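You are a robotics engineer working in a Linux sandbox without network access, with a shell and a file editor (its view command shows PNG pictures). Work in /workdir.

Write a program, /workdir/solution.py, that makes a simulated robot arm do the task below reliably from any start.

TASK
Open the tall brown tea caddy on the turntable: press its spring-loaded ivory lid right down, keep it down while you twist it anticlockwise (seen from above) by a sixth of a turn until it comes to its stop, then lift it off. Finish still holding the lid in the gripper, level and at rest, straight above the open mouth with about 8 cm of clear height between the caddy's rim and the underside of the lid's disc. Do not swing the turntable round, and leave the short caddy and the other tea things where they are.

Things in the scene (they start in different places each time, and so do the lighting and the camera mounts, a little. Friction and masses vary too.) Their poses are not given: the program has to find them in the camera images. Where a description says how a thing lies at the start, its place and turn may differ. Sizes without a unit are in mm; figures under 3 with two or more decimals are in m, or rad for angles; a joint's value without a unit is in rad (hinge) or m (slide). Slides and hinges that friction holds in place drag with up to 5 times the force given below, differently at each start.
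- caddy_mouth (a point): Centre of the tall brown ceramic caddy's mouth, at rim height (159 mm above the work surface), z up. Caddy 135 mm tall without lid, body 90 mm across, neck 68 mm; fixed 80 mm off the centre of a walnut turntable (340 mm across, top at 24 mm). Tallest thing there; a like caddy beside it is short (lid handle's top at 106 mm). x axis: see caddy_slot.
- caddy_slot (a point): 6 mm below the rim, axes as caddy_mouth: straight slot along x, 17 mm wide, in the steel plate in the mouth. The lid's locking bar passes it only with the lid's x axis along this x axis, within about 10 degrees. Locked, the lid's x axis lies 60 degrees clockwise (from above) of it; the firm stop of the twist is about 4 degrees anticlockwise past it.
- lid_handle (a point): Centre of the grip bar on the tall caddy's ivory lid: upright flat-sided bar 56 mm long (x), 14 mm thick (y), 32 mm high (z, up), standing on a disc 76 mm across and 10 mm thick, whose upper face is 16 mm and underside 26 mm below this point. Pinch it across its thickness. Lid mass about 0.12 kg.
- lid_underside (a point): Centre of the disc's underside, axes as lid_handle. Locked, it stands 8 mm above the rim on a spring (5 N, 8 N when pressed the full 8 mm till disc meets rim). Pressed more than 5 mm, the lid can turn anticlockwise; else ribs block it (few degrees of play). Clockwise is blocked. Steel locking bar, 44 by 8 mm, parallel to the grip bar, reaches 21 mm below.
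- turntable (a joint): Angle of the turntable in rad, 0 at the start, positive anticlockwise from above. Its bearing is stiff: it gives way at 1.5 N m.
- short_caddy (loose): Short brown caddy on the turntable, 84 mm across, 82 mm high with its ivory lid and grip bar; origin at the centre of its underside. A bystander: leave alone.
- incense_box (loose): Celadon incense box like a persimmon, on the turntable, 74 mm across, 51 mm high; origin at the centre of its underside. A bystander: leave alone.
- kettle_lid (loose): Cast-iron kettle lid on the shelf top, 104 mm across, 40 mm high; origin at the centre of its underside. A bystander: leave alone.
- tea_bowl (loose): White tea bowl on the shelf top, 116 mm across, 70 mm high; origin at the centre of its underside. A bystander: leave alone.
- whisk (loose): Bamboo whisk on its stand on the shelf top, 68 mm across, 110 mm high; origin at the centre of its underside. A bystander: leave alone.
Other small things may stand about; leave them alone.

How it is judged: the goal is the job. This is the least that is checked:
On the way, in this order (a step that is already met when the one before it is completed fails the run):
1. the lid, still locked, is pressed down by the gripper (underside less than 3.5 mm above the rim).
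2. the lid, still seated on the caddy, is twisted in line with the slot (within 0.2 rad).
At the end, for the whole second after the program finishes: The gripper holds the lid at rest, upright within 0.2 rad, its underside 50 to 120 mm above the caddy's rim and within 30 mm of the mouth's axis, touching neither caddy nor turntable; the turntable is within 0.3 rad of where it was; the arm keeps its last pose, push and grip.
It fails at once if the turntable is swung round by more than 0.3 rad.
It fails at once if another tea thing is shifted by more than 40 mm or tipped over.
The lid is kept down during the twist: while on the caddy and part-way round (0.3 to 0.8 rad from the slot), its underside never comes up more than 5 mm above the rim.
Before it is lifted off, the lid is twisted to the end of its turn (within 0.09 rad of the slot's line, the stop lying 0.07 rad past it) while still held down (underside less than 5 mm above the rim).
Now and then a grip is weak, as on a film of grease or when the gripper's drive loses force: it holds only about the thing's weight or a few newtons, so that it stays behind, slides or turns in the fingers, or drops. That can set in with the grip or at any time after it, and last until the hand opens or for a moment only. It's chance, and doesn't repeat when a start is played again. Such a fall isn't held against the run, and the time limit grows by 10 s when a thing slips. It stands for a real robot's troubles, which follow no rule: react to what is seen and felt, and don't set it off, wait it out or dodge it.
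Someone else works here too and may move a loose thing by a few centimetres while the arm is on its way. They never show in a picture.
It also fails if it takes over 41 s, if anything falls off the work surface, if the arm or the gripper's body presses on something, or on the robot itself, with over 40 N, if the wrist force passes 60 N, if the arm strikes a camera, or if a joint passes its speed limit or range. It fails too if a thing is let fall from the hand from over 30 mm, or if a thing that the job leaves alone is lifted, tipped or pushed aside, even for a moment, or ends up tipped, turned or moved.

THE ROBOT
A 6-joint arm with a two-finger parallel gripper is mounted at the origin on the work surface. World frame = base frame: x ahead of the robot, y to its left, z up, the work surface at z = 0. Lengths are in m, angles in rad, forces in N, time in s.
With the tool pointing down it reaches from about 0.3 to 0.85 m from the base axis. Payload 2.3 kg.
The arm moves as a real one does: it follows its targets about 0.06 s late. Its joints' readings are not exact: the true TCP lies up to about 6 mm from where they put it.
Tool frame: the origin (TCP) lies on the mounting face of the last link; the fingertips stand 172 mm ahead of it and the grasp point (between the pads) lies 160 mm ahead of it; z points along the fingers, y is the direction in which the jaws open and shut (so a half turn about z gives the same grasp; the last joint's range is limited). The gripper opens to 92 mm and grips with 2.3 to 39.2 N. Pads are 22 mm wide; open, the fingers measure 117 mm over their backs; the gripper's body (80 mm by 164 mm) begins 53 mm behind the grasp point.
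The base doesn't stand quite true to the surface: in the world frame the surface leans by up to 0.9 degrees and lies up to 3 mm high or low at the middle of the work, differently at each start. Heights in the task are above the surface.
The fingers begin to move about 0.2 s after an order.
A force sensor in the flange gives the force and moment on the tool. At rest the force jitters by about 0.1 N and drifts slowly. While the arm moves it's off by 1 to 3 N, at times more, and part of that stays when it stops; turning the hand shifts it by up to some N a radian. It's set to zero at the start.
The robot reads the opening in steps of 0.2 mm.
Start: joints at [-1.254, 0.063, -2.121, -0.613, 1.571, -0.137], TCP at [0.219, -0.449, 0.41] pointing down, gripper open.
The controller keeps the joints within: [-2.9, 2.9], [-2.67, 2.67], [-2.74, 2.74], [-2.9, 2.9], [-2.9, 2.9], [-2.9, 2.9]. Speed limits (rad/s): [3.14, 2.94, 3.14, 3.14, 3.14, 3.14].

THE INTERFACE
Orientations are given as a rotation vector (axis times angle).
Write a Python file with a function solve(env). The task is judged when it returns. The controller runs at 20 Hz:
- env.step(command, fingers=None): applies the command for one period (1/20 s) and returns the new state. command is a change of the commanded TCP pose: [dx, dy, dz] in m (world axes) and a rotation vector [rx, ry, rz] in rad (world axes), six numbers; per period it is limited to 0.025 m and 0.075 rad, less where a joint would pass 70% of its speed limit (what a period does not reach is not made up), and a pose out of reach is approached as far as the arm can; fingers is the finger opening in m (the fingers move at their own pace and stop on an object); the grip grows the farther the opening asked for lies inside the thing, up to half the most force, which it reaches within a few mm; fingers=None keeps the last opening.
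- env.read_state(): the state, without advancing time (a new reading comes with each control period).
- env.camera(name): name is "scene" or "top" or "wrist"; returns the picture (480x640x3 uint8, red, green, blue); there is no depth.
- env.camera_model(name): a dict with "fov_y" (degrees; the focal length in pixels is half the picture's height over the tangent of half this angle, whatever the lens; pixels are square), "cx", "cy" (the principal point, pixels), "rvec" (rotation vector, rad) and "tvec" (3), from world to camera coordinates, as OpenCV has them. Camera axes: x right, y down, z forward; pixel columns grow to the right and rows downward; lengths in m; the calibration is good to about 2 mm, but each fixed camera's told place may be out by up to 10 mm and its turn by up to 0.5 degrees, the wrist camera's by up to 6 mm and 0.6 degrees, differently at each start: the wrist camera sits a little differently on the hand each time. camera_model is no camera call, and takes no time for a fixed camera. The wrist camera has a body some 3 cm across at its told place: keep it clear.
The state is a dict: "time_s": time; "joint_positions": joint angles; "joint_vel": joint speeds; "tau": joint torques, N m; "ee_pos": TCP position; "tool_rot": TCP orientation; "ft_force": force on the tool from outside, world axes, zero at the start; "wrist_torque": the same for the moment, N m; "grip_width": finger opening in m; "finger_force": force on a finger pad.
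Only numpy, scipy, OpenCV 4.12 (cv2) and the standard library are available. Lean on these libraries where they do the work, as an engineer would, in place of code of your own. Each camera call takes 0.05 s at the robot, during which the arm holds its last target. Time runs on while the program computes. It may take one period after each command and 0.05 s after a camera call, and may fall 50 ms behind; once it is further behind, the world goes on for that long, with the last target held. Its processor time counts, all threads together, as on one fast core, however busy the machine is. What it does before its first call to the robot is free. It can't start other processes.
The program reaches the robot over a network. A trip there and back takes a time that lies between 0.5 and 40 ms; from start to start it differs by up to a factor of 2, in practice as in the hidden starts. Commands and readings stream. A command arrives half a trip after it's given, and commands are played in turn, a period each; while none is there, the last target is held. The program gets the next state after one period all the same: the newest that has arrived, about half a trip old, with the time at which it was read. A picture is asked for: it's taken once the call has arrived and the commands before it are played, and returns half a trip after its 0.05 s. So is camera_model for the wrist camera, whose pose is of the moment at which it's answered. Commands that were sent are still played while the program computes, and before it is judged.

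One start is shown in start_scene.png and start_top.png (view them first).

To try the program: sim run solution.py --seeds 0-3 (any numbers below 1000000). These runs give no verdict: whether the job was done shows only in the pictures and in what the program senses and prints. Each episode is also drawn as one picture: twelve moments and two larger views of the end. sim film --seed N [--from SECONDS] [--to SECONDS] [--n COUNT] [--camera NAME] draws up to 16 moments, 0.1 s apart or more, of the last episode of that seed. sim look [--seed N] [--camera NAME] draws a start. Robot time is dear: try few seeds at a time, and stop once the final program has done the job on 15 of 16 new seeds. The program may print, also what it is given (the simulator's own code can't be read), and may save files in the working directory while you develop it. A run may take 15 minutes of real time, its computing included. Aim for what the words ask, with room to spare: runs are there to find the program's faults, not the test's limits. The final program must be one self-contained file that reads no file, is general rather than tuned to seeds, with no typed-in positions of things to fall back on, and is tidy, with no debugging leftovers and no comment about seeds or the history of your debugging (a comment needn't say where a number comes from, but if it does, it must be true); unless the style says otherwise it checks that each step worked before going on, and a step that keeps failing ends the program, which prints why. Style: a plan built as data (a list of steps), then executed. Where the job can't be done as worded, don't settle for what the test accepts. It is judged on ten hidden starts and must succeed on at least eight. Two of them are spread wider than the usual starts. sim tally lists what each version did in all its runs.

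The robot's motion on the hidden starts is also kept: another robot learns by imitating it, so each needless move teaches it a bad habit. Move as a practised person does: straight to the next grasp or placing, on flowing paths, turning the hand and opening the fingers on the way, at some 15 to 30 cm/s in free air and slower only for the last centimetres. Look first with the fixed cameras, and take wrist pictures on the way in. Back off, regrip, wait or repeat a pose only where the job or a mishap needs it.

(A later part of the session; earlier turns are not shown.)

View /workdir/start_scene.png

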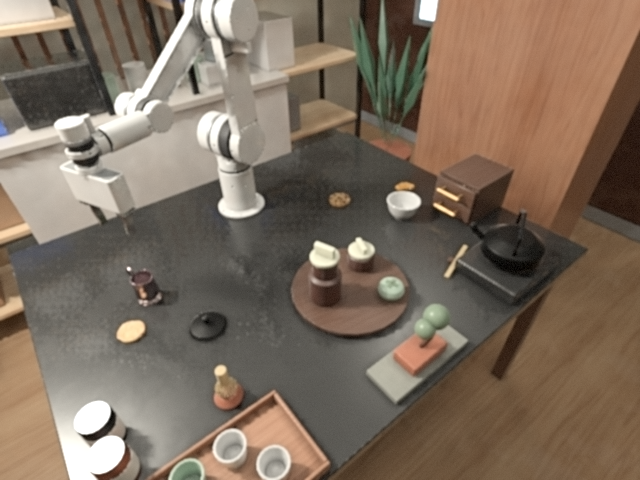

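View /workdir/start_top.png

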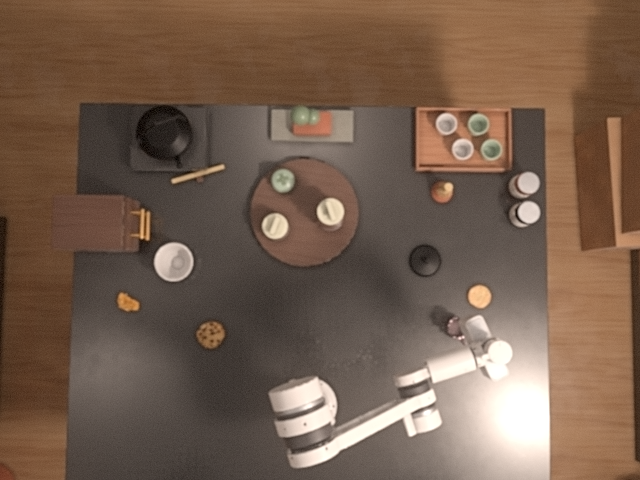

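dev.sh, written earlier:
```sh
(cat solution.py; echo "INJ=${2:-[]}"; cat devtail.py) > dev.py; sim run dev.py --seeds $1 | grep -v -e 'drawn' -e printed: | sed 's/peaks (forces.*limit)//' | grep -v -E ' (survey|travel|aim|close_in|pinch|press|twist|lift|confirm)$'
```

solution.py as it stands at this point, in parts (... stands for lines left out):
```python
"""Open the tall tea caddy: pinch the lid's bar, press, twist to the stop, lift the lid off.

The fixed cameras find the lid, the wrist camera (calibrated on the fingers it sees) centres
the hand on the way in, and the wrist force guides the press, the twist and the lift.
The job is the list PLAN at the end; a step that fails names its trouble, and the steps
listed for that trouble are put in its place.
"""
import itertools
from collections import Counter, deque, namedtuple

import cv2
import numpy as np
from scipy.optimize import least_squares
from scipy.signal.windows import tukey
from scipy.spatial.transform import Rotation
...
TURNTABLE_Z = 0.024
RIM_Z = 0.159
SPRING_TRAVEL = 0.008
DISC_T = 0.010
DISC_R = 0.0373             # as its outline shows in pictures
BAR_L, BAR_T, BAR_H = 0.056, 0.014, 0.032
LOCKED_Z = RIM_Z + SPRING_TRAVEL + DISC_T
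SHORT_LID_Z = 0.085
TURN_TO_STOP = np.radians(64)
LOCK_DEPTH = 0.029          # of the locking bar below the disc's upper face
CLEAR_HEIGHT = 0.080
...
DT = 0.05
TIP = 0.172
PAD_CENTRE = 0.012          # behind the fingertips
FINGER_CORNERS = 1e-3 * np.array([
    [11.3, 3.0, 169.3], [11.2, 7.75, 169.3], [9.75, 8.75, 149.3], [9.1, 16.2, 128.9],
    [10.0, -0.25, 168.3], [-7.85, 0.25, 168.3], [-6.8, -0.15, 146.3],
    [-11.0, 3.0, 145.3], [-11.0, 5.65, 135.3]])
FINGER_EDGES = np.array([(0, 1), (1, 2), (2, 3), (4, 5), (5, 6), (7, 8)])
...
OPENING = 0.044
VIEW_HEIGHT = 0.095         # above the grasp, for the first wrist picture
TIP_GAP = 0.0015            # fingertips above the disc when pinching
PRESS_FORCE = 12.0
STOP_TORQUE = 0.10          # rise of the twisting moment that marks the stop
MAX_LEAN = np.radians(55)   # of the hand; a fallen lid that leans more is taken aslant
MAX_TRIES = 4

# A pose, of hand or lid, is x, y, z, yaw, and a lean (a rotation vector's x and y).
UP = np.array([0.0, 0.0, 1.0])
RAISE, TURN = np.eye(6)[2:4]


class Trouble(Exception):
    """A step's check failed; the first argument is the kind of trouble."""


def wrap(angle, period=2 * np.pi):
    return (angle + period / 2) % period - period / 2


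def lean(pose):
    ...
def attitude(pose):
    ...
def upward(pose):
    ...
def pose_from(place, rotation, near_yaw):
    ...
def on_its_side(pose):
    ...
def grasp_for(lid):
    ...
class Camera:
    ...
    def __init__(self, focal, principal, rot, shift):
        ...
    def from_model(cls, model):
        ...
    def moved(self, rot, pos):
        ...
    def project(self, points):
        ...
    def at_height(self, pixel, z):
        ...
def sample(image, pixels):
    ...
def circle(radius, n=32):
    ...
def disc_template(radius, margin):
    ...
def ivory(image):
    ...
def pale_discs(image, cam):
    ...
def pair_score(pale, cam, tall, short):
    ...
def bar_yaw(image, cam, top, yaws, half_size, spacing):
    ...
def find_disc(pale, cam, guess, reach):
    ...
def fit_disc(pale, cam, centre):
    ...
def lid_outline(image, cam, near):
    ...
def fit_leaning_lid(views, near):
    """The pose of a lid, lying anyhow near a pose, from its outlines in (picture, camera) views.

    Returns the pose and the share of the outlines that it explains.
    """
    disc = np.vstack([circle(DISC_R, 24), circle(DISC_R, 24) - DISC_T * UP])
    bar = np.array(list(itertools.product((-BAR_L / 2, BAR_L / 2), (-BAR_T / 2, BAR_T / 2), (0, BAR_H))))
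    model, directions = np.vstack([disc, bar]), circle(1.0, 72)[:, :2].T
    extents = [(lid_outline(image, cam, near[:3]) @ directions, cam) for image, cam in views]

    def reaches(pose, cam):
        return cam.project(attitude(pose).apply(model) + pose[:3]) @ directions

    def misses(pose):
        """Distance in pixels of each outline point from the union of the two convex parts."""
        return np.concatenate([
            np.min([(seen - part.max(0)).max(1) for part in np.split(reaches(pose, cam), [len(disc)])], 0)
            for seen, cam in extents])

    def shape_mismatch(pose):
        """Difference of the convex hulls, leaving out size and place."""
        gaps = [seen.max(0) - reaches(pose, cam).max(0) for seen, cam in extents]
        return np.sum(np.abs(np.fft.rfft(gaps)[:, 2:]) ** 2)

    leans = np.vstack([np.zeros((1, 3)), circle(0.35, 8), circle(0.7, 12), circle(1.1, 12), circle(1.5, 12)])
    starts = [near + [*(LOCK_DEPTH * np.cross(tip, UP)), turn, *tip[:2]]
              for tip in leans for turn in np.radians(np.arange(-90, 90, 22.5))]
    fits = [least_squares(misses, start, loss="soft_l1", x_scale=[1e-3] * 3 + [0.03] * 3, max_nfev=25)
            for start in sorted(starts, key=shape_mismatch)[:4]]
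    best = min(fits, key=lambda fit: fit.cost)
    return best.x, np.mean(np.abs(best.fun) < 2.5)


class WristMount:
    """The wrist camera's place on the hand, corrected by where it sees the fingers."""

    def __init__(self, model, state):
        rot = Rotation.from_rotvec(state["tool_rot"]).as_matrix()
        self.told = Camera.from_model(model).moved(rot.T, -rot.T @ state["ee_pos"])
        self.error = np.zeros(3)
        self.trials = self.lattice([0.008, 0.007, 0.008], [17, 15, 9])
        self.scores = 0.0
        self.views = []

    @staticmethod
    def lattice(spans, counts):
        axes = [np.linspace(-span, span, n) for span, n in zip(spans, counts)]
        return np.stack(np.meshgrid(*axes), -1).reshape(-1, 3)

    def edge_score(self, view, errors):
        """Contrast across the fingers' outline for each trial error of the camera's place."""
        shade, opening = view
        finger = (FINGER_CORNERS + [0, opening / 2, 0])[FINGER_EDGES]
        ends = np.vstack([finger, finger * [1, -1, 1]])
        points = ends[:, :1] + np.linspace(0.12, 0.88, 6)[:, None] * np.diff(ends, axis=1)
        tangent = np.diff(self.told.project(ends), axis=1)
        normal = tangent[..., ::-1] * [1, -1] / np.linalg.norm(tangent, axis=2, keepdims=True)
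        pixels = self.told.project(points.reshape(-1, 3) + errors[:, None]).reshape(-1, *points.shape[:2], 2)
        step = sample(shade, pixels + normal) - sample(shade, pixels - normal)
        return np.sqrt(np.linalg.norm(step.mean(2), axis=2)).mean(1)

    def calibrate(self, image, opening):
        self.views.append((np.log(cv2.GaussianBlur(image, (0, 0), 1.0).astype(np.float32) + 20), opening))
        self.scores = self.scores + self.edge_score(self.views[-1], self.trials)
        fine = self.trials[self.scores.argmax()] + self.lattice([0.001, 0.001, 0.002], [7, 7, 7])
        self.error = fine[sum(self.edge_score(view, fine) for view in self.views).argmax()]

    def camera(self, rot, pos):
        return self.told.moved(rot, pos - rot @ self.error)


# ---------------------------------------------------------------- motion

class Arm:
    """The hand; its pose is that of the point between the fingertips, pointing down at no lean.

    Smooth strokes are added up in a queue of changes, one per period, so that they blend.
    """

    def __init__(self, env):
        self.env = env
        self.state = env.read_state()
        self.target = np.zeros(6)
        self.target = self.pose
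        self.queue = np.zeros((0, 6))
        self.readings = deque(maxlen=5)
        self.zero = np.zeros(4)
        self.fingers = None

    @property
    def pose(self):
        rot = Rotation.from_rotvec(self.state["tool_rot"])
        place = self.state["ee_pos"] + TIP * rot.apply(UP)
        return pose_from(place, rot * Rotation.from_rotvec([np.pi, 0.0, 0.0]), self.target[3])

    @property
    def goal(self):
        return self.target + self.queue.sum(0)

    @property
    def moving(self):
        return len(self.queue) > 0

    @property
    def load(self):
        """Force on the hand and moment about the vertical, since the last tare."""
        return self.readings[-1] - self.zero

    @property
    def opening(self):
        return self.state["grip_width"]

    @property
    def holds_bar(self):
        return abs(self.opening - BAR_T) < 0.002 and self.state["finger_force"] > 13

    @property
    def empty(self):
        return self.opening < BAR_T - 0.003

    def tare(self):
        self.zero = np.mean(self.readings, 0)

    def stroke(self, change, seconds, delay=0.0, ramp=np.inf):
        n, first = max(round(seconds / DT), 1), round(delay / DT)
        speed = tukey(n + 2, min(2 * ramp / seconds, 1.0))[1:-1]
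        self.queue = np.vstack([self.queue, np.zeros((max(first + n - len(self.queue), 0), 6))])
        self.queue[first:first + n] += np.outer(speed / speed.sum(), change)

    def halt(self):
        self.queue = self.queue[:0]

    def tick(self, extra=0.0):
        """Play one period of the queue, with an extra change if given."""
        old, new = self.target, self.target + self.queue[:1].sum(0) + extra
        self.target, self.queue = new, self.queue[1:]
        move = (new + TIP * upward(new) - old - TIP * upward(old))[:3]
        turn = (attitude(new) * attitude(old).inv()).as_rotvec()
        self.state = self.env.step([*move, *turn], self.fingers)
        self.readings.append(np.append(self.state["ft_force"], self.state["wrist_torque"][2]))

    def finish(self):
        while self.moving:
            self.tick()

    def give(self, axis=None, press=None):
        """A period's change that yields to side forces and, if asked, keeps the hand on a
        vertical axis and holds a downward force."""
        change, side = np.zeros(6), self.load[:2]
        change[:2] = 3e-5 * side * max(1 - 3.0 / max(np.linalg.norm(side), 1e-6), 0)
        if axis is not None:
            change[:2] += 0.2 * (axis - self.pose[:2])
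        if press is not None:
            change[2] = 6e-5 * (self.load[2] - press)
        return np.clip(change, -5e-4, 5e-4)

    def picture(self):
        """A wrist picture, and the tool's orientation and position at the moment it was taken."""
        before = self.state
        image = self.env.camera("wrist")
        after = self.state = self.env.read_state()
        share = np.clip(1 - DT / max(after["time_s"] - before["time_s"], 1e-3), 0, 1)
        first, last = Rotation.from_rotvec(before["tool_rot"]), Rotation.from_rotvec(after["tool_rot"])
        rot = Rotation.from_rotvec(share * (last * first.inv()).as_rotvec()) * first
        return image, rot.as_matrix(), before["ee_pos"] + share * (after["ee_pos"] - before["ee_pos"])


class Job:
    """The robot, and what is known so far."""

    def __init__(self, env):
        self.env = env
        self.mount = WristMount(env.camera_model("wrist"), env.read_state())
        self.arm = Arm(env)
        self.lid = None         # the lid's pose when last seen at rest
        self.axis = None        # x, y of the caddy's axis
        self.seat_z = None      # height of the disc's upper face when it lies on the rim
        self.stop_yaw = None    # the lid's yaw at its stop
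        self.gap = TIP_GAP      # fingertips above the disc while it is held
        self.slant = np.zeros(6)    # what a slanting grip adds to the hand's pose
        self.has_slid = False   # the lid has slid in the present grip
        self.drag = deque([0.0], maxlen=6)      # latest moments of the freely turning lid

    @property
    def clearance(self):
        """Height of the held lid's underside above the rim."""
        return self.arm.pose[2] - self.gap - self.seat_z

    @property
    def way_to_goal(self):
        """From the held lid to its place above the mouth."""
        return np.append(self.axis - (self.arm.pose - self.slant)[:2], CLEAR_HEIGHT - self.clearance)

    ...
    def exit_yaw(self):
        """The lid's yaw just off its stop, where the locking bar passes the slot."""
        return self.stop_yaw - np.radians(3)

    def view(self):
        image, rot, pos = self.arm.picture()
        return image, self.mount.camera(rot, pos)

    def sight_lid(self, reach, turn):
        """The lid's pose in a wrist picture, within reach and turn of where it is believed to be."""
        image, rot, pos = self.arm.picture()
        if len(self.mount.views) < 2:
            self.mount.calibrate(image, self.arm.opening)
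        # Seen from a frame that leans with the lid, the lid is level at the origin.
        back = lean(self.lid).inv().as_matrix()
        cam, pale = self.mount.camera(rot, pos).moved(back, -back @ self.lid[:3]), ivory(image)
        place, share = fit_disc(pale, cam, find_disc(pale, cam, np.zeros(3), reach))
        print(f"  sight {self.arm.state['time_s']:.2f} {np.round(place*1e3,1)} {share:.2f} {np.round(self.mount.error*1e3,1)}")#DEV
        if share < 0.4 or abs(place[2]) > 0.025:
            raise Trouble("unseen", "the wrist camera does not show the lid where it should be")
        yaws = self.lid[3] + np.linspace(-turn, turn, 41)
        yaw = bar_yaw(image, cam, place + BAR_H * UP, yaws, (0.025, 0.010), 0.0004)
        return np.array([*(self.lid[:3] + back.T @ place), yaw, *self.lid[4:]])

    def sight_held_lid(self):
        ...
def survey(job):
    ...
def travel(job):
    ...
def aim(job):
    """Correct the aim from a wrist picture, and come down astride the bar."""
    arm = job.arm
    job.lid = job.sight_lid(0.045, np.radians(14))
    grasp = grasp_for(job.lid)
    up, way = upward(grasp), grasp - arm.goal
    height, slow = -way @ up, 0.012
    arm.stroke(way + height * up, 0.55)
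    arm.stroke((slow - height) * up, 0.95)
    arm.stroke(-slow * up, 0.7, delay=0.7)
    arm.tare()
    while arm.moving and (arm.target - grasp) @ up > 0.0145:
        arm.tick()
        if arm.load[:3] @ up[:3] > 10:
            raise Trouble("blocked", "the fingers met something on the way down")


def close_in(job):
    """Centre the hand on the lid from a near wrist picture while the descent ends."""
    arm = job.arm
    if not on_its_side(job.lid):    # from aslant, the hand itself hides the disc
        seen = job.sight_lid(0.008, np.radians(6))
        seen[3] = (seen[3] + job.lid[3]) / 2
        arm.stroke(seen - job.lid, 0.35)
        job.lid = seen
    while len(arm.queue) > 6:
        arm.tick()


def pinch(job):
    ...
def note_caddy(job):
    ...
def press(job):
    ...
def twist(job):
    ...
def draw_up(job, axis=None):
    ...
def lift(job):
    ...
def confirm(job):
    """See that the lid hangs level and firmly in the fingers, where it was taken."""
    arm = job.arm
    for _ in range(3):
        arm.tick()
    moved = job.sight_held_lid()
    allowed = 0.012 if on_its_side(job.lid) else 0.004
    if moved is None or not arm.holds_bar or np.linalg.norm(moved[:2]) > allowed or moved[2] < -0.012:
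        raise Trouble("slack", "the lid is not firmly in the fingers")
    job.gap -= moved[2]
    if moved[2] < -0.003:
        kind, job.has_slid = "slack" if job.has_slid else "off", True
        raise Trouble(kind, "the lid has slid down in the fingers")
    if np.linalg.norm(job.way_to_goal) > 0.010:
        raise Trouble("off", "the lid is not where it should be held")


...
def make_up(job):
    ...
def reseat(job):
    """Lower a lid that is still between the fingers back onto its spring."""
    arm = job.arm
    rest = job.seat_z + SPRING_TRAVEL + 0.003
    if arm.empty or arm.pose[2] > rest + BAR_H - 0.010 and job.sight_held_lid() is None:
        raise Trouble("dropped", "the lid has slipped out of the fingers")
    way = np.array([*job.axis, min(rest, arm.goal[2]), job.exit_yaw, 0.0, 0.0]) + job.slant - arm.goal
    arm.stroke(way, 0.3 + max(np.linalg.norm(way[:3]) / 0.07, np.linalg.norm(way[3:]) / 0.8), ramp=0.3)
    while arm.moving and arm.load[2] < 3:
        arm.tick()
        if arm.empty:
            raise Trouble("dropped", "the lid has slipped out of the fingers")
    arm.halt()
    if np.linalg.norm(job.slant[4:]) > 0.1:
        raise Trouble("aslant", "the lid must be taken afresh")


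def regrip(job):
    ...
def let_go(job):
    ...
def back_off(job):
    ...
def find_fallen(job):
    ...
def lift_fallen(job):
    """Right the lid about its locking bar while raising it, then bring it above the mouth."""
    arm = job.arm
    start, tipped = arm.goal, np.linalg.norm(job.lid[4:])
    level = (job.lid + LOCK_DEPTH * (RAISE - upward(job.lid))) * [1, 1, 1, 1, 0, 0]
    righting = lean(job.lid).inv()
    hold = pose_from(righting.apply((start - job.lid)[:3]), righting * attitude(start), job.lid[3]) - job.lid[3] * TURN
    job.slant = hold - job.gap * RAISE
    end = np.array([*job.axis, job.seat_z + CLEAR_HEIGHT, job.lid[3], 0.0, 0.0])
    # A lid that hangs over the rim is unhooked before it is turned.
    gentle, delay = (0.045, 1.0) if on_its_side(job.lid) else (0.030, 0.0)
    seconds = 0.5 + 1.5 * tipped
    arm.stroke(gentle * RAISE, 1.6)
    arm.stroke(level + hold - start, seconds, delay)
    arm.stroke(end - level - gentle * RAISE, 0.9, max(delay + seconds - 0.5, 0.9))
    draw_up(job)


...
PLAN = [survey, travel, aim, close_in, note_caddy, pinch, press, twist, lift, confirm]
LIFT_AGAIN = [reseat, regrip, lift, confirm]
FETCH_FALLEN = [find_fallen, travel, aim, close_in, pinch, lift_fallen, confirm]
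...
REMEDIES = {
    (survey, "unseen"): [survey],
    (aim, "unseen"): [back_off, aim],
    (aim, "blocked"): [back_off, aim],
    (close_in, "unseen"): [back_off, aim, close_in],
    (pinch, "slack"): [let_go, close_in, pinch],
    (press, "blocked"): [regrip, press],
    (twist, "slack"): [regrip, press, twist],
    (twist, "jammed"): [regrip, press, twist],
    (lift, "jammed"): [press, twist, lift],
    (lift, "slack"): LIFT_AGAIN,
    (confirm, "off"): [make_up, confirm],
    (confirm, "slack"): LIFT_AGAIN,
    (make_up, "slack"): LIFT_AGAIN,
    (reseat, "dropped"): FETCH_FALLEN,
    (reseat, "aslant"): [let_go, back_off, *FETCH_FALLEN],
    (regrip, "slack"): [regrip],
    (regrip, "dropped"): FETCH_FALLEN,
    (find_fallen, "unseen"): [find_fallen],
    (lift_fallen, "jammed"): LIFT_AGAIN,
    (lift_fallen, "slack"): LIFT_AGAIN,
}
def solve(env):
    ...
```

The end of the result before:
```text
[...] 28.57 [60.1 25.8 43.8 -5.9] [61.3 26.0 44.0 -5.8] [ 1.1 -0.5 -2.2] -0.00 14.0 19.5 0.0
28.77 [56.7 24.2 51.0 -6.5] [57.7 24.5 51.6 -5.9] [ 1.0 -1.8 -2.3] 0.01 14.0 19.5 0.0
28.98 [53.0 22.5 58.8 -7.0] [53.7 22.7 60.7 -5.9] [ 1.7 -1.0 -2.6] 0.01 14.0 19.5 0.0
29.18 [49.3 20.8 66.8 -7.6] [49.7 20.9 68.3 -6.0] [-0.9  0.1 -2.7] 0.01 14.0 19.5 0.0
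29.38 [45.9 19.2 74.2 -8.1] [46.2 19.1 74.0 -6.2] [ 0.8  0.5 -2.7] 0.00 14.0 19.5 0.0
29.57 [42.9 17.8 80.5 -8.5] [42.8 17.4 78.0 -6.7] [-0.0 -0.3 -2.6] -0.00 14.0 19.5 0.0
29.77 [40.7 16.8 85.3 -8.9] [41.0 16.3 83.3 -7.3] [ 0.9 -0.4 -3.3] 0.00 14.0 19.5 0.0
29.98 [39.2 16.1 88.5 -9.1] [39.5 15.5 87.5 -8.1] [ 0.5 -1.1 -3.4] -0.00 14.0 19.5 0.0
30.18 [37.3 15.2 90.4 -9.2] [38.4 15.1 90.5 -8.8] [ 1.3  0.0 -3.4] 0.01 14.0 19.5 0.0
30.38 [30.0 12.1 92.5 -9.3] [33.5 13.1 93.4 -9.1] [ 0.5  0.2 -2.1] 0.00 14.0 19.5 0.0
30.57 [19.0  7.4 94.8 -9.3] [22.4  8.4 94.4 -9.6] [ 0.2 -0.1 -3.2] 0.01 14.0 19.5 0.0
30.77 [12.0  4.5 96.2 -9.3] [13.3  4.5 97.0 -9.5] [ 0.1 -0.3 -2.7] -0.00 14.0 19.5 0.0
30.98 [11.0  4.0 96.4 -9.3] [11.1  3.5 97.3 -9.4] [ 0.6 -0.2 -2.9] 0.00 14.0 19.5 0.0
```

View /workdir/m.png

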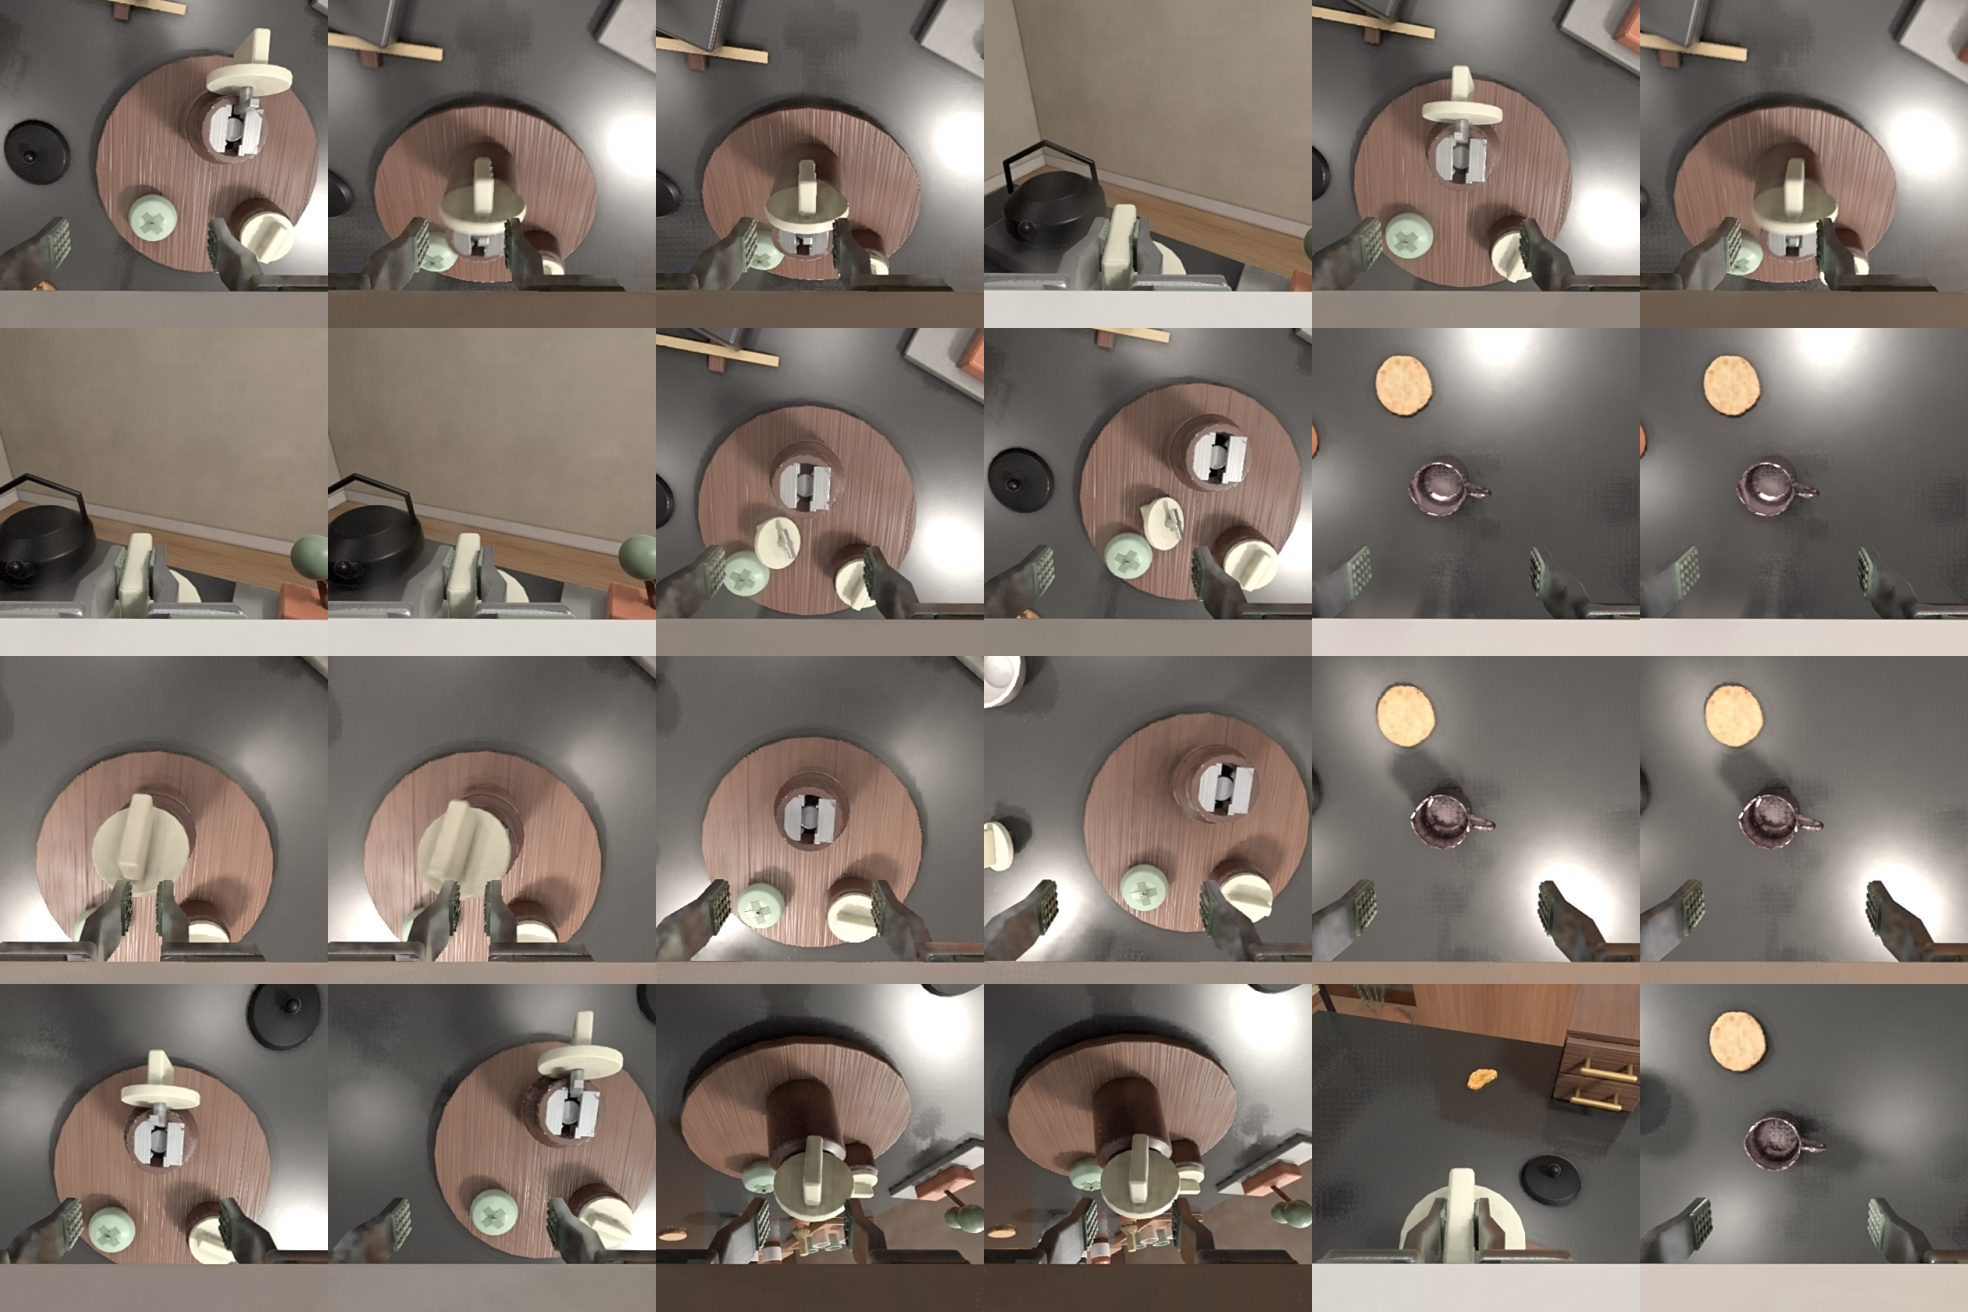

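```bash
cd /workdir; python3 - <<'E'
s=open('solution.py').read()
def rep(a,b):
    global s
    assert s.count(a)==1,a
    s=s.replace(a,b)
rep('''    if arm.empty or arm.pose[2] > rest + BAR_H - 0.010 and job.sight_held_lid() is None:
''','''    above_bar, unfelt = arm.pose[2] > rest + BAR_H - 0.010, arm.state["finger_force"] < 0.5
    if arm.empty or (above_bar and unfelt and job.sight_held_lid() is None):
''')
rep('''    moved = job.sight_held_lid()
    allowed = 0.012 if on_its_side(job.lid) else 0.004
    if moved is None or not arm.holds_bar or np.linalg.norm(moved[:2]) > allowed or moved[2] < -0.012:
''','''    # Held aslant, the disc is hidden by the hand and the grip can only be felt.
    moved = np.zeros(3) if job.aslant else job.sight_held_lid()
    if moved is None or not arm.holds_bar or np.linalg.norm(moved[:2]) > 0.004 or moved[2] < -0.012:
''')
rep("    if np.linalg.norm(job.slant[4:]) > 0.1:\n","    if job.aslant:\n")
rep('''    @property
    def way_to_goal''','''    @property
    def aslant(self):
        return np.linalg.norm(self.slant[4:]) > 0.3

    @property
    def way_to_goal''')
rep('''    def sight_lid(self, reach, turn):
        """The lid's pose in a wrist picture, within reach and turn of where it is believed to be."""
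        image, rot, pos = self.arm.picture()
        if len(self.mount.views) < 2:
            self.mount.calibrate(image, self.arm.opening)
''','''    def sight_lid(self, image, cam, reach, turn):
        """The lid's pose in a wrist view, within reach and turn of where it is believed to be."""
''')
rep("self.mount.camera(rot, pos).moved(back,","cam.moved(back,")
rep("    job.lid = job.sight_lid(0.045, np.radians(14))\n","    image, cam = job.view()\n    job.lid = job.sight_lid(image, cam, 0.045, np.radians(14))\n")
rep('''delay=0.7)
    arm.tare()
''','''delay=0.7)
    arm.tick()
    arm.tare()
    if len(job.mount.views) < 2:
        job.mount.calibrate(image, arm.opening)
''')
rep("job.sight_lid(0.008,","job.sight_lid(*job.view(), 0.008,")
rep('''        self.target = np.zeros(6)
        self.target = self.pose
''','''        self.target = np.zeros(6)   # the measured yaw is unwrapped round the target's
        self.target = self.pose
''')
rep('''The job is the list PLAN at the end; a step that fails names its trouble, and the steps
listed for that trouble are put in its place.''','''The job is the list PLAN at the end. Each step checks its own result; one that fails names its
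trouble, and the steps that REMEDIES lists for that trouble are done in its place.''')
rep('''"""A step's check failed; the first argument is the kind of trouble."""''','''"""A step's check failed. Arguments: the kind of trouble, and a sentence on it."""''')
rep('''        kind, job.has_slid = "slack" if job.has_slid else "off", True
''','''        kind = "slack" if job.has_slid else "off"
        job.has_slid = True
''')
rep('''    hold = pose_from(righting.apply((start - job.lid)[:3]), righting * attitude(start), job.lid[3]) - job.lid[3] * TURN
''','''    hold = pose_from(righting.apply((start - job.lid)[:3]), righting * attitude(start), job.lid[3])
    hold[3] -= job.lid[3]       # the hand's pose less the lid's, once that is level
''')
open('solution.py','w').write(s)
E
sh dev.sh 19 "[('z',0.06,7,0.0146)]"; sh dev.sh 24 "[('z',0.05,999,0.01385)]"; cp solution.py withdev.py; grep -v '#DEV' withdev.py > solution.py; python3 -m pyflakes solution.py; awk 'length>110' solution.py; sed -n '/^class Job/,$p' solution.py
```

```text
seed 19: ran (29.54 s, 0.23 s of it while the program computed)
  : {'wrist_N': 16.99, 'joint_speed': 0.77}
      sight 3.34 [-0.1 -6.5  7.9] 0.93 [-3.  -0.7 -3.3]
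      sight 4.21 [-4.6 -1.1 -1.7] 0.66 [-1.3 -3.   0. ]
      stop 2.8 seat -0.0 gap 1.5
      INJECT ('z', 0.06, 7, 0.0146) 8.9083
      hold [ 5.4  2.7 10.7] 0.00 clear 91.4 [6.4 2.5]
    9.4 s, step 'confirm': the lid is not firmly in the fingers.
      hold [ 6.2  2.7 11.6] 0.00 clear 92.2 [7.2 2.5]
    9.4 s, step 'reseat': the lid has slipped out of the fingers.
      fallen [ 17.3  10.5  -1.7 -18.3 -14.8  29.3] 0.91
    11.49 find_fallen
      sight 13.12 [ 0.9 -0.6  2.9] 0.91 [-1.3 -3.   0. ]
      sight 13.99 [-1.8 -0.2 -2. ] 0.70 [-1.3 -3.   0. ]
    16.59 lift_fallen
      hold [ 8.8  1.1 15. ] 0.35 clear 98.1 [-9.4 -0.7]
    16.8 s, step 'confirm': the lid is not firmly in the fingers.
    17.92 reseat
    20.9 s, step 'regrip': the lid does not go back onto the rim.
      fallen [ 6.2 -8.2 -0.4  8.5 28.2 -4.3] 0.87
    23.25 find_fallen
      sight 24.54 [1.3 1.4 7.3] 0.93 [-1.3 -3.   0. ]
      sight 25.41 [-1.5 -0.2 -1.9] 0.73 [-1.3 -3.   0. ]
    28.01 lift_fallen
      hold [-0.1 -0.4  0.1] 0.56 clear 80.6 [ 0.2 -0.7]
    Done: the lid is held 80 mm above the rim.
    id 37166 side 7.1 fz -3.1..19.7 tz 0.67
1 run
seed 24: ran (13.26 s)
  : {'wrist_N': 15.77, 'joint_speed': 0.29}
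      sight 2.17 [ 13.  -14.9   3. ] 0.97 [ 4.7 -4.   1.3]
      sight 3.05 [-1.3 -0.6 -0.6] 0.72 [ 4.7 -4.3  1.3]
      stop 2.1 seat 0.4 gap 1.8
      INJECT ('z', 0.05, 999, 0.01385) 7.3
      hold [-0.4  0.3  0. ] 0.55 clear 80.1 [ 0.2 -0.3]
    7.8 s, step 'confirm': the lid is not firmly in the fingers.
    9.12 reseat
    10.32 regrip
      hold [-2.2  0.1  0.5] 0.46 clear 80.6 [-1.5 -0.5]
    Done: the lid is held 81 mm above the rim.
    id 8185 side 5.8 fz -3.1..20.0 tz 0.37
1 run
solution.py:9:1: 'collections.namedtuple' imported but unused
    zone = cv2.fillConvexPoly(np.zeros_like(mask), cam.project(near + circle(1.5 * DISC_R)).astype(np.int32), 1)
    contours, _ = cv2.findContours(np.uint8(labels == cover.argmax()), cv2.RETR_EXTERNAL, cv2.CHAIN_APPROX_NONE)
    yaw = bar_yaw(top, top_cam, tall + BAR_H / 2 * UP, np.radians(np.arange(0, 180, 3)), (0.021, 0.018), 0.002)
class Job:
    """The robot, and what is known so far."""

    def __init__(self, env):
        self.env = env
        self.mount = WristMount(env.camera_model("wrist"), env.read_state())
        self.arm = Arm(env)
        self.lid = None         # the lid's pose when last seen at rest
        self.axis = None        # x, y of the caddy's axis
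        self.seat_z = None      # height of the disc's upper face when it lies on the rim
        self.stop_yaw = None    # the lid's yaw at its stop
        self.gap = TIP_GAP      # fingertips above the disc while it is held
        self.slant = np.zeros(6)    # what a slanting grip adds to the hand's pose
        self.has_slid = False   # the lid has slid in the present grip
        self.drag = deque([0.0], maxlen=6)      # latest moments of the freely turning lid

    @property
    def clearance(self):
        """Height of the held lid's underside above the rim."""
        return self.arm.pose[2] - self.gap - self.seat_z

    @property
    def aslant(self):
        return np.linalg.norm(self.slant[4:]) > 0.3

    @property
    def way_to_goal(self):
        """From the held lid to its place above the mouth."""
        return np.append(self.axis - (self.arm.pose - self.slant)[:2], CLEAR_HEIGHT - self.clearance)

    @property
    def exit_yaw(self):
        """The lid's yaw just off its stop, where the locking bar passes the slot."""
        return self.stop_yaw - np.radians(3)

    def view(self):
        image, rot, pos = self.arm.picture()
        return image, self.mount.camera(rot, pos)

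    def sight_lid(self, image, cam, reach, turn):
        """The lid's pose in a wrist view, within reach and turn of where it is believed to be."""
        # Seen from a frame that leans with the lid, the lid is level at the origin.
        back = lean(self.lid).inv().as_matrix()
        cam, pale = cam.moved(back, -back @ self.lid[:3]), ivory(image)
        place, share = fit_disc(pale, cam, find_disc(pale, cam, np.zeros(3), reach))
        if share < 0.4 or abs(place[2]) > 0.025:
            raise Trouble("unseen", "the wrist camera does not show the lid where it should be")
        yaws = self.lid[3] + np.linspace(-turn, turn, 41)
        yaw = bar_yaw(image, cam, place + BAR_H * UP, yaws, (0.025, 0.010), 0.0004)
        return np.array([*(self.lid[:3] + back.T @ place), yaw, *self.lid[4:]])

    def sight_held_lid(self):
        """How far the lid has moved from its place in the fingers; None if it is not level there."""
        image, cam = self.view()
        expected = (self.arm.pose - self.slant - self.gap * RAISE)[:3]
        pale = ivory(image)
        place, share = max((fit_disc(pale, cam, expected - slid * UP) for slid in (0.0, 0.015)),
                           key=lambda fit: fit[1])
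        return place - expected if share > 0.35 and np.linalg.norm(place - expected) < 0.022 else None


# ---------------------------------------------------------------- steps

def survey(job):
    """Find both lids from above, and tell the tall caddy from the short one from the side."""
    env = job.env
    top, top_cam = env.camera("top"), Camera.from_model(env.camera_model("top"))
    discs = pale_discs(top, top_cam)
    if len(discs) < 2:
        raise Trouble("unseen", "the top camera does not show two lids")
    pale, scene_cam = ivory(env.camera("scene")), Camera.from_model(env.camera_model("scene"))
    options = []
    for (weight_a, a), (weight_b, b) in itertools.permutations(discs, 2):
        tall, short = top_cam.at_height(a, LOCKED_Z), top_cam.at_height(b, SHORT_LID_Z)
        options.append((weight_a * weight_b * pair_score(pale, scene_cam, tall, short), tall))
    _, tall = max(options, key=lambda option: option[0])
    yaw = bar_yaw(top, top_cam, tall + BAR_H / 2 * UP, np.radians(np.arange(0, 180, 3)), (0.021, 0.018), 0.002)
    job.mount.calibrate(env.camera("wrist"), job.arm.opening)
    # Of the two like grasps, take the one that turns the hand and the last joint least.
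    here = job.arm.target
    easy = here[3] + (np.arctan2(tall[1], tall[0]) - np.arctan2(here[1], here[0])) / 2
    job.lid = np.array([*tall, easy + wrap(yaw - easy, np.pi), 0.0, 0.0])


def travel(job):
    """Arc over to above the lid, turning the hand and setting the fingers on the way."""
    arm = job.arm
    grasp = grasp_for(job.lid)
    way = grasp + VIEW_HEIGHT * upward(grasp) - arm.goal
    climb = max(way[2], 0.0) * RAISE
    ramp = 0.6
    cruise = max(np.linalg.norm(way[:3]) / 0.28, abs(way[3]) / 1.2 + np.linalg.norm(way[4:]) / 0.7)
    arm.fingers = OPENING
    arm.stroke(way - climb, cruise + ramp, ramp=ramp)
    arm.stroke(climb, max(cruise, ramp))
    while len(arm.queue) > 5:
        arm.tick()
    if np.linalg.norm((arm.pose - arm.goal)[:3]) > 0.05:
        raise Trouble("blocked", "the hand did not get above the lid")


def aim(job):
    """Correct the aim from a wrist picture, and come down astride the bar."""
    arm = job.arm
    image, cam = job.view()
    job.lid = job.sight_lid(image, cam, 0.045, np.radians(14))
    grasp = grasp_for(job.lid)
    up, way = upward(grasp), grasp - arm.goal
    height, slow = -way @ up, 0.012
    arm.stroke(way + height * up, 0.55)
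    arm.stroke((slow - height) * up, 0.95)
    arm.stroke(-slow * up, 0.7, delay=0.7)
    arm.tick()
    arm.tare()
    if len(job.mount.views) < 2:
        job.mount.calibrate(image, arm.opening)
    while arm.moving and (arm.target - grasp) @ up > 0.0145:
        arm.tick()
        if arm.load[:3] @ up[:3] > 10:
            raise Trouble("blocked", "the fingers met something on the way down")


def close_in(job):
    """Centre the hand on the lid from a near wrist picture while the descent ends."""
    arm = job.arm
    if not on_its_side(job.lid):    # from aslant, the hand itself hides the disc
        seen = job.sight_lid(*job.view(), 0.008, np.radians(6))
        seen[3] = (seen[3] + job.lid[3]) / 2
        arm.stroke(seen - job.lid, 0.35)
        job.lid = seen
    while len(arm.queue) > 6:
        arm.tick()


def pinch(job):
    """Close the fingers on the bar as the hand comes to rest."""
    arm = job.arm
    arm.fingers = 0.0
    for _ in range(16):
        arm.tick()
        if arm.opening > 0.030 and arm.state["finger_force"] < 0.5:
            arm.tare()
        if arm.holds_bar:
            job.gap, job.has_slid = max((arm.pose - job.lid) @ upward(job.lid), 0.0), False
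            return
    raise Trouble("slack", "the fingers have no firm hold of the bar")


def note_caddy(job):
    """The locked lid shows where the caddy's axis, rim and stop are."""
    job.axis = job.lid[:2]
    job.seat_z = job.lid[2] - SPRING_TRAVEL
    job.stop_yaw = job.lid[3] + TURN_TO_STOP


def press(job):
    """Push the lid down against its spring until the disc bears on the rim."""
    arm = job.arm
    way = job.seat_z + job.gap - 0.0015 - arm.goal[2]
    if way < 0:
        arm.stroke(way * RAISE, 0.45)
    bearing = 0
    for _ in range(40):
        if arm.load[2] > PRESS_FORCE:
            arm.halt()
        arm.tick(arm.give(job.axis, None if arm.moving else PRESS_FORCE + 2))
        bearing = bearing + 1 if arm.load[2] > PRESS_FORCE - 1.5 else 0
        if bearing >= 2 and job.clearance < 0.0025:
            return
        if job.clearance < -0.008:
            break
    raise Trouble("blocked", "the lid does not bear on the rim")


def twist(job):
    """Turn the lid, held down, briskly at first and slowly at last, until the stop is felt."""
    arm = job.arm
    rate = 0.0
    while True:
        rate = min(rate + 0.010, 0.045, 0.010 + 0.2 * max(job.stop_yaw - arm.target[3] - 0.03, 0))
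        change = arm.give(job.axis, PRESS_FORCE) + rate * TURN
        if job.clearance > 0.0015:
            change[2] = min(change[2], 0.0)
        arm.tick(change)
        moment, left = -arm.load[3], job.stop_yaw - arm.pose[3]
        if not arm.holds_bar:
            raise Trouble("slack", "the grip gave way in the twist")
        if left < np.radians(6) and moment > np.median(job.drag) + STOP_TORQUE:
            job.stop_yaw = arm.pose[3]
            job.gap = max(arm.pose[2] - job.seat_z, 0.0)
            return
        if moment > 0.55 or np.linalg.norm(arm.load[:2]) > 20:
            raise Trouble("jammed", "the lid jams short of its stop")
        if left < -np.radians(9):
            raise Trouble("jammed", "no stop was felt")
        if left > np.radians(3):
            job.drag.append(moment)


def draw_up(job, axis=None):
    """Play the queued strokes, yielding sideways in the mouth and watching grip and pull."""
    arm = job.arm
    weak = 0
    while arm.moving:
        arm.tick(arm.give(axis) if job.clearance < 0.022 else 0.0)
        weak = 0 if arm.holds_bar else weak + 1
        if arm.load[2] < -9:
            raise Trouble("jammed", "the lid catches in the mouth")
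        if arm.empty or weak >= 3:
            raise Trouble("slack", "the grip gave way in the lift")


def lift(job):
    """Ease off the stop, draw the locking bar gently through the slot, and raise the lid."""
    arm = job.arm
    way, gentle = job.seat_z + job.gap + CLEAR_HEIGHT - arm.goal[2], 0.035
    arm.stroke((job.exit_yaw - arm.goal[3]) * TURN, 0.25)
    arm.stroke(gentle * RAISE, 1.2, ramp=0.35)
    arm.stroke((way - gentle) * RAISE, 0.8, delay=0.6)
    draw_up(job, job.axis)


def confirm(job):
    """See that the lid hangs level and firmly in the fingers, where it was taken."""
    arm = job.arm
    for _ in range(3):
        arm.tick()
    # Held aslant, the disc is hidden by the hand and the grip can only be felt.
    moved = np.zeros(3) if job.aslant else job.sight_held_lid()
    if moved is None or not arm.holds_bar or np.linalg.norm(moved[:2]) > 0.004 or moved[2] < -0.012:
        raise Trouble("slack", "the lid is not firmly in the fingers")
    job.gap -= moved[2]
    if moved[2] < -0.003:
        kind = "slack" if job.has_slid else "off"
        job.has_slid = True
        raise Trouble(kind, "the lid has slid down in the fingers")
    if np.linalg.norm(job.way_to_goal) > 0.010:
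        raise Trouble("off", "the lid is not where it should be held")


# ---------------------------------------------------------------- steps after a mishap

def make_up(job):
    """Move the hand by as much as the lid is off its place above the mouth."""
    job.arm.stroke(np.append(job.way_to_goal, np.zeros(3)), 0.4)
    draw_up(job)


def reseat(job):
    """Lower a lid that is still between the fingers back onto its spring."""
    arm = job.arm
    rest = job.seat_z + SPRING_TRAVEL + 0.003
    above_bar, unfelt = arm.pose[2] > rest + BAR_H - 0.010, arm.state["finger_force"] < 0.5
    if arm.empty or (above_bar and unfelt and job.sight_held_lid() is None):
        raise Trouble("dropped", "the lid has slipped out of the fingers")
    way = np.array([*job.axis, min(rest, arm.goal[2]), job.exit_yaw, 0.0, 0.0]) + job.slant - arm.goal
    arm.stroke(way, 0.3 + max(np.linalg.norm(way[:3]) / 0.07, np.linalg.norm(way[3:]) / 0.8), ramp=0.3)
    while arm.moving and arm.load[2] < 3:
        arm.tick()
        if arm.empty:
            raise Trouble("dropped", "the lid has slipped out of the fingers")
    arm.halt()
    if job.aslant:
        raise Trouble("aslant", "the lid must be taken afresh")


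def regrip(job):
    """Open the fingers a little and close them again, while their tips keep the lid on the rim."""
    arm = job.arm
    job.gap, job.slant, job.has_slid = 0.0, np.zeros(6), False
    arm.fingers = 0.026
    if job.clearance > 0.004:
        arm.stroke(-job.clearance * RAISE, 0.3 + job.clearance / 0.03, delay=0.2, ramp=0.3)
    for _ in range(60):
        if arm.load[2] > PRESS_FORCE and arm.opening > BAR_T + 0.003:
            arm.halt()
        arm.tick(arm.give(job.axis, None if arm.moving else PRESS_FORCE - 2))
        if arm.opening > BAR_T + 0.003 and job.clearance < 0.002:
            break
    else:
        raise Trouble("dropped", "the lid does not go back onto the rim")
    arm.fingers = 0.0
    for period in range(16):
        arm.tick(arm.give(job.axis, None if arm.moving else PRESS_FORCE - 2))
        if period > 4 and arm.holds_bar and not arm.moving:
            return
    raise Trouble("dropped" if arm.empty else "slack", "the fingers have no firm hold of the bar")


def let_go(job):
    """Open the fingers for a new grasp."""
    arm = job.arm
    arm.fingers = OPENING
    for _ in range(20):
        arm.tick()
        if arm.opening > OPENING - 0.004:
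            return
    raise Trouble("blocked", "the fingers do not open")


def back_off(job):
    """Withdraw along the fingers to where the wrist camera has a clear view."""
    arm = job.arm
    up = upward(arm.goal)
    way = VIEW_HEIGHT - (arm.goal - grasp_for(job.lid)) @ up
    arm.stroke(way * up, 0.4 + 5 * abs(way))
    arm.finish()


def find_fallen(job):
    """Look at a lid that has fallen onto the mouth from two sides, and work out how it lies."""
    arm = job.arm
    near = np.array([*job.axis, job.seat_z + SPRING_TRAVEL + 0.002, job.exit_yaw, 0.0, 0.0])
    arm.fingers = 0.080
    views = []
    for viewpoint in ([-0.02, 0.0, 0.11], [-0.05, 0.085, 0.11]):
        way = near + [*attitude(near).apply(viewpoint), 0.0, 0.0, 0.0] - arm.goal
        arm.stroke(way[2] * RAISE, 0.7)
        arm.stroke(way - way[2] * RAISE, 0.8 + 1.6 * np.linalg.norm(way[3:]), delay=0.3 * (way[2] > 0.04))
        arm.finish()
        for _ in range(3):
            arm.tick()
        views.append(job.view())
    arm.target = arm.pose
    pose, share = fit_leaning_lid(views, near)
    pose[3] = near[3] + wrap(pose[3] - near[3], np.pi)
    if share < 0.7:
        raise Trouble("unseen", "the fallen lid cannot be made out")
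    if on_its_side(grasp_for(pose)):
        raise Trouble("lost", "the fallen lid lies so that the hand cannot take its bar")
    job.lid = pose


def lift_fallen(job):
    """Right the lid about its locking bar while raising it, then bring it above the mouth."""
    arm = job.arm
    start, tipped = arm.goal, np.linalg.norm(job.lid[4:])
    level = (job.lid + LOCK_DEPTH * (RAISE - upward(job.lid))) * [1, 1, 1, 1, 0, 0]
    righting = lean(job.lid).inv()
    hold = pose_from(righting.apply((start - job.lid)[:3]), righting * attitude(start), job.lid[3])
    hold[3] -= job.lid[3]       # the hand's pose less the lid's, once that is level
    job.slant = hold - job.gap * RAISE
    end = np.array([*job.axis, job.seat_z + CLEAR_HEIGHT, job.lid[3], 0.0, 0.0])
    # A lid that hangs over the rim is unhooked before it is turned.
    gentle, delay = (0.045, 1.0) if on_its_side(job.lid) else (0.030, 0.0)
    seconds = 0.5 + 1.5 * tipped
    arm.stroke(gentle * RAISE, 1.6)
    arm.stroke(level + hold - start, seconds, delay)
    arm.stroke(end - level - gentle * RAISE, 0.9, max(delay + seconds - 0.5, 0.9))
    draw_up(job)


# ---------------------------------------------------------------- the plan

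PLAN = [survey, travel, aim, close_in, note_caddy, pinch, press, twist, lift, confirm]

LIFT_AGAIN = [reseat, regrip, lift, confirm]
FETCH_FALLEN = [find_fallen, travel, aim, close_in, pinch, lift_fallen, confirm]

# (step, trouble): the steps done in place of the failed one. After a list that ends with
# confirm the job is done.
REMEDIES = {
    (survey, "unseen"): [survey],
    (aim, "unseen"): [back_off, aim],
    (aim, "blocked"): [back_off, aim],
    (close_in, "unseen"): [back_off, aim, close_in],
    (pinch, "slack"): [let_go, close_in, pinch],
    (press, "blocked"): [regrip, press],
    (twist, "slack"): [regrip, press, twist],
    (twist, "jammed"): [regrip, press, twist],
    (lift, "jammed"): [press, twist, lift],
    (lift, "slack"): LIFT_AGAIN,
    (confirm, "off"): [make_up, confirm],
    (confirm, "slack"): LIFT_AGAIN,
    (make_up, "slack"): LIFT_AGAIN,
    (reseat, "dropped"): FETCH_FALLEN,
    (reseat, "aslant"): [let_go, back_off, *FETCH_FALLEN],
    (regrip, "slack"): [regrip],
    (regrip, "dropped"): FETCH_FALLEN,
    (find_fallen, "unseen"): [find_fallen],
    (lift_fallen, "jammed"): LIFT_AGAIN,
    (lift_fallen, "slack"): LIFT_AGAIN,
}


def solve(env):
    job = Job(env)
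    steps, failures = deque(PLAN), Counter()
    while steps:
        step = steps.popleft()
        try:
            step(job)
        except Trouble as trouble:
            kind, why = trouble.args
            job.arm.halt()
            failures[step] += 1
            if (step, kind) not in REMEDIES or failures[step] >= MAX_TRIES:
                print(f"Stopped at step '{step.__name__}': {why}.")
                return
            print(f"{job.arm.state['time_s']:.1f} s, step '{step.__name__}': {why}.")
            remedy = REMEDIES[step, kind]
            steps = deque(remedy if remedy[-1] is confirm else [*remedy, *steps])
    print(f"Done: the lid is held {1000 * job.clearance:.0f} mm above the rim.")
```

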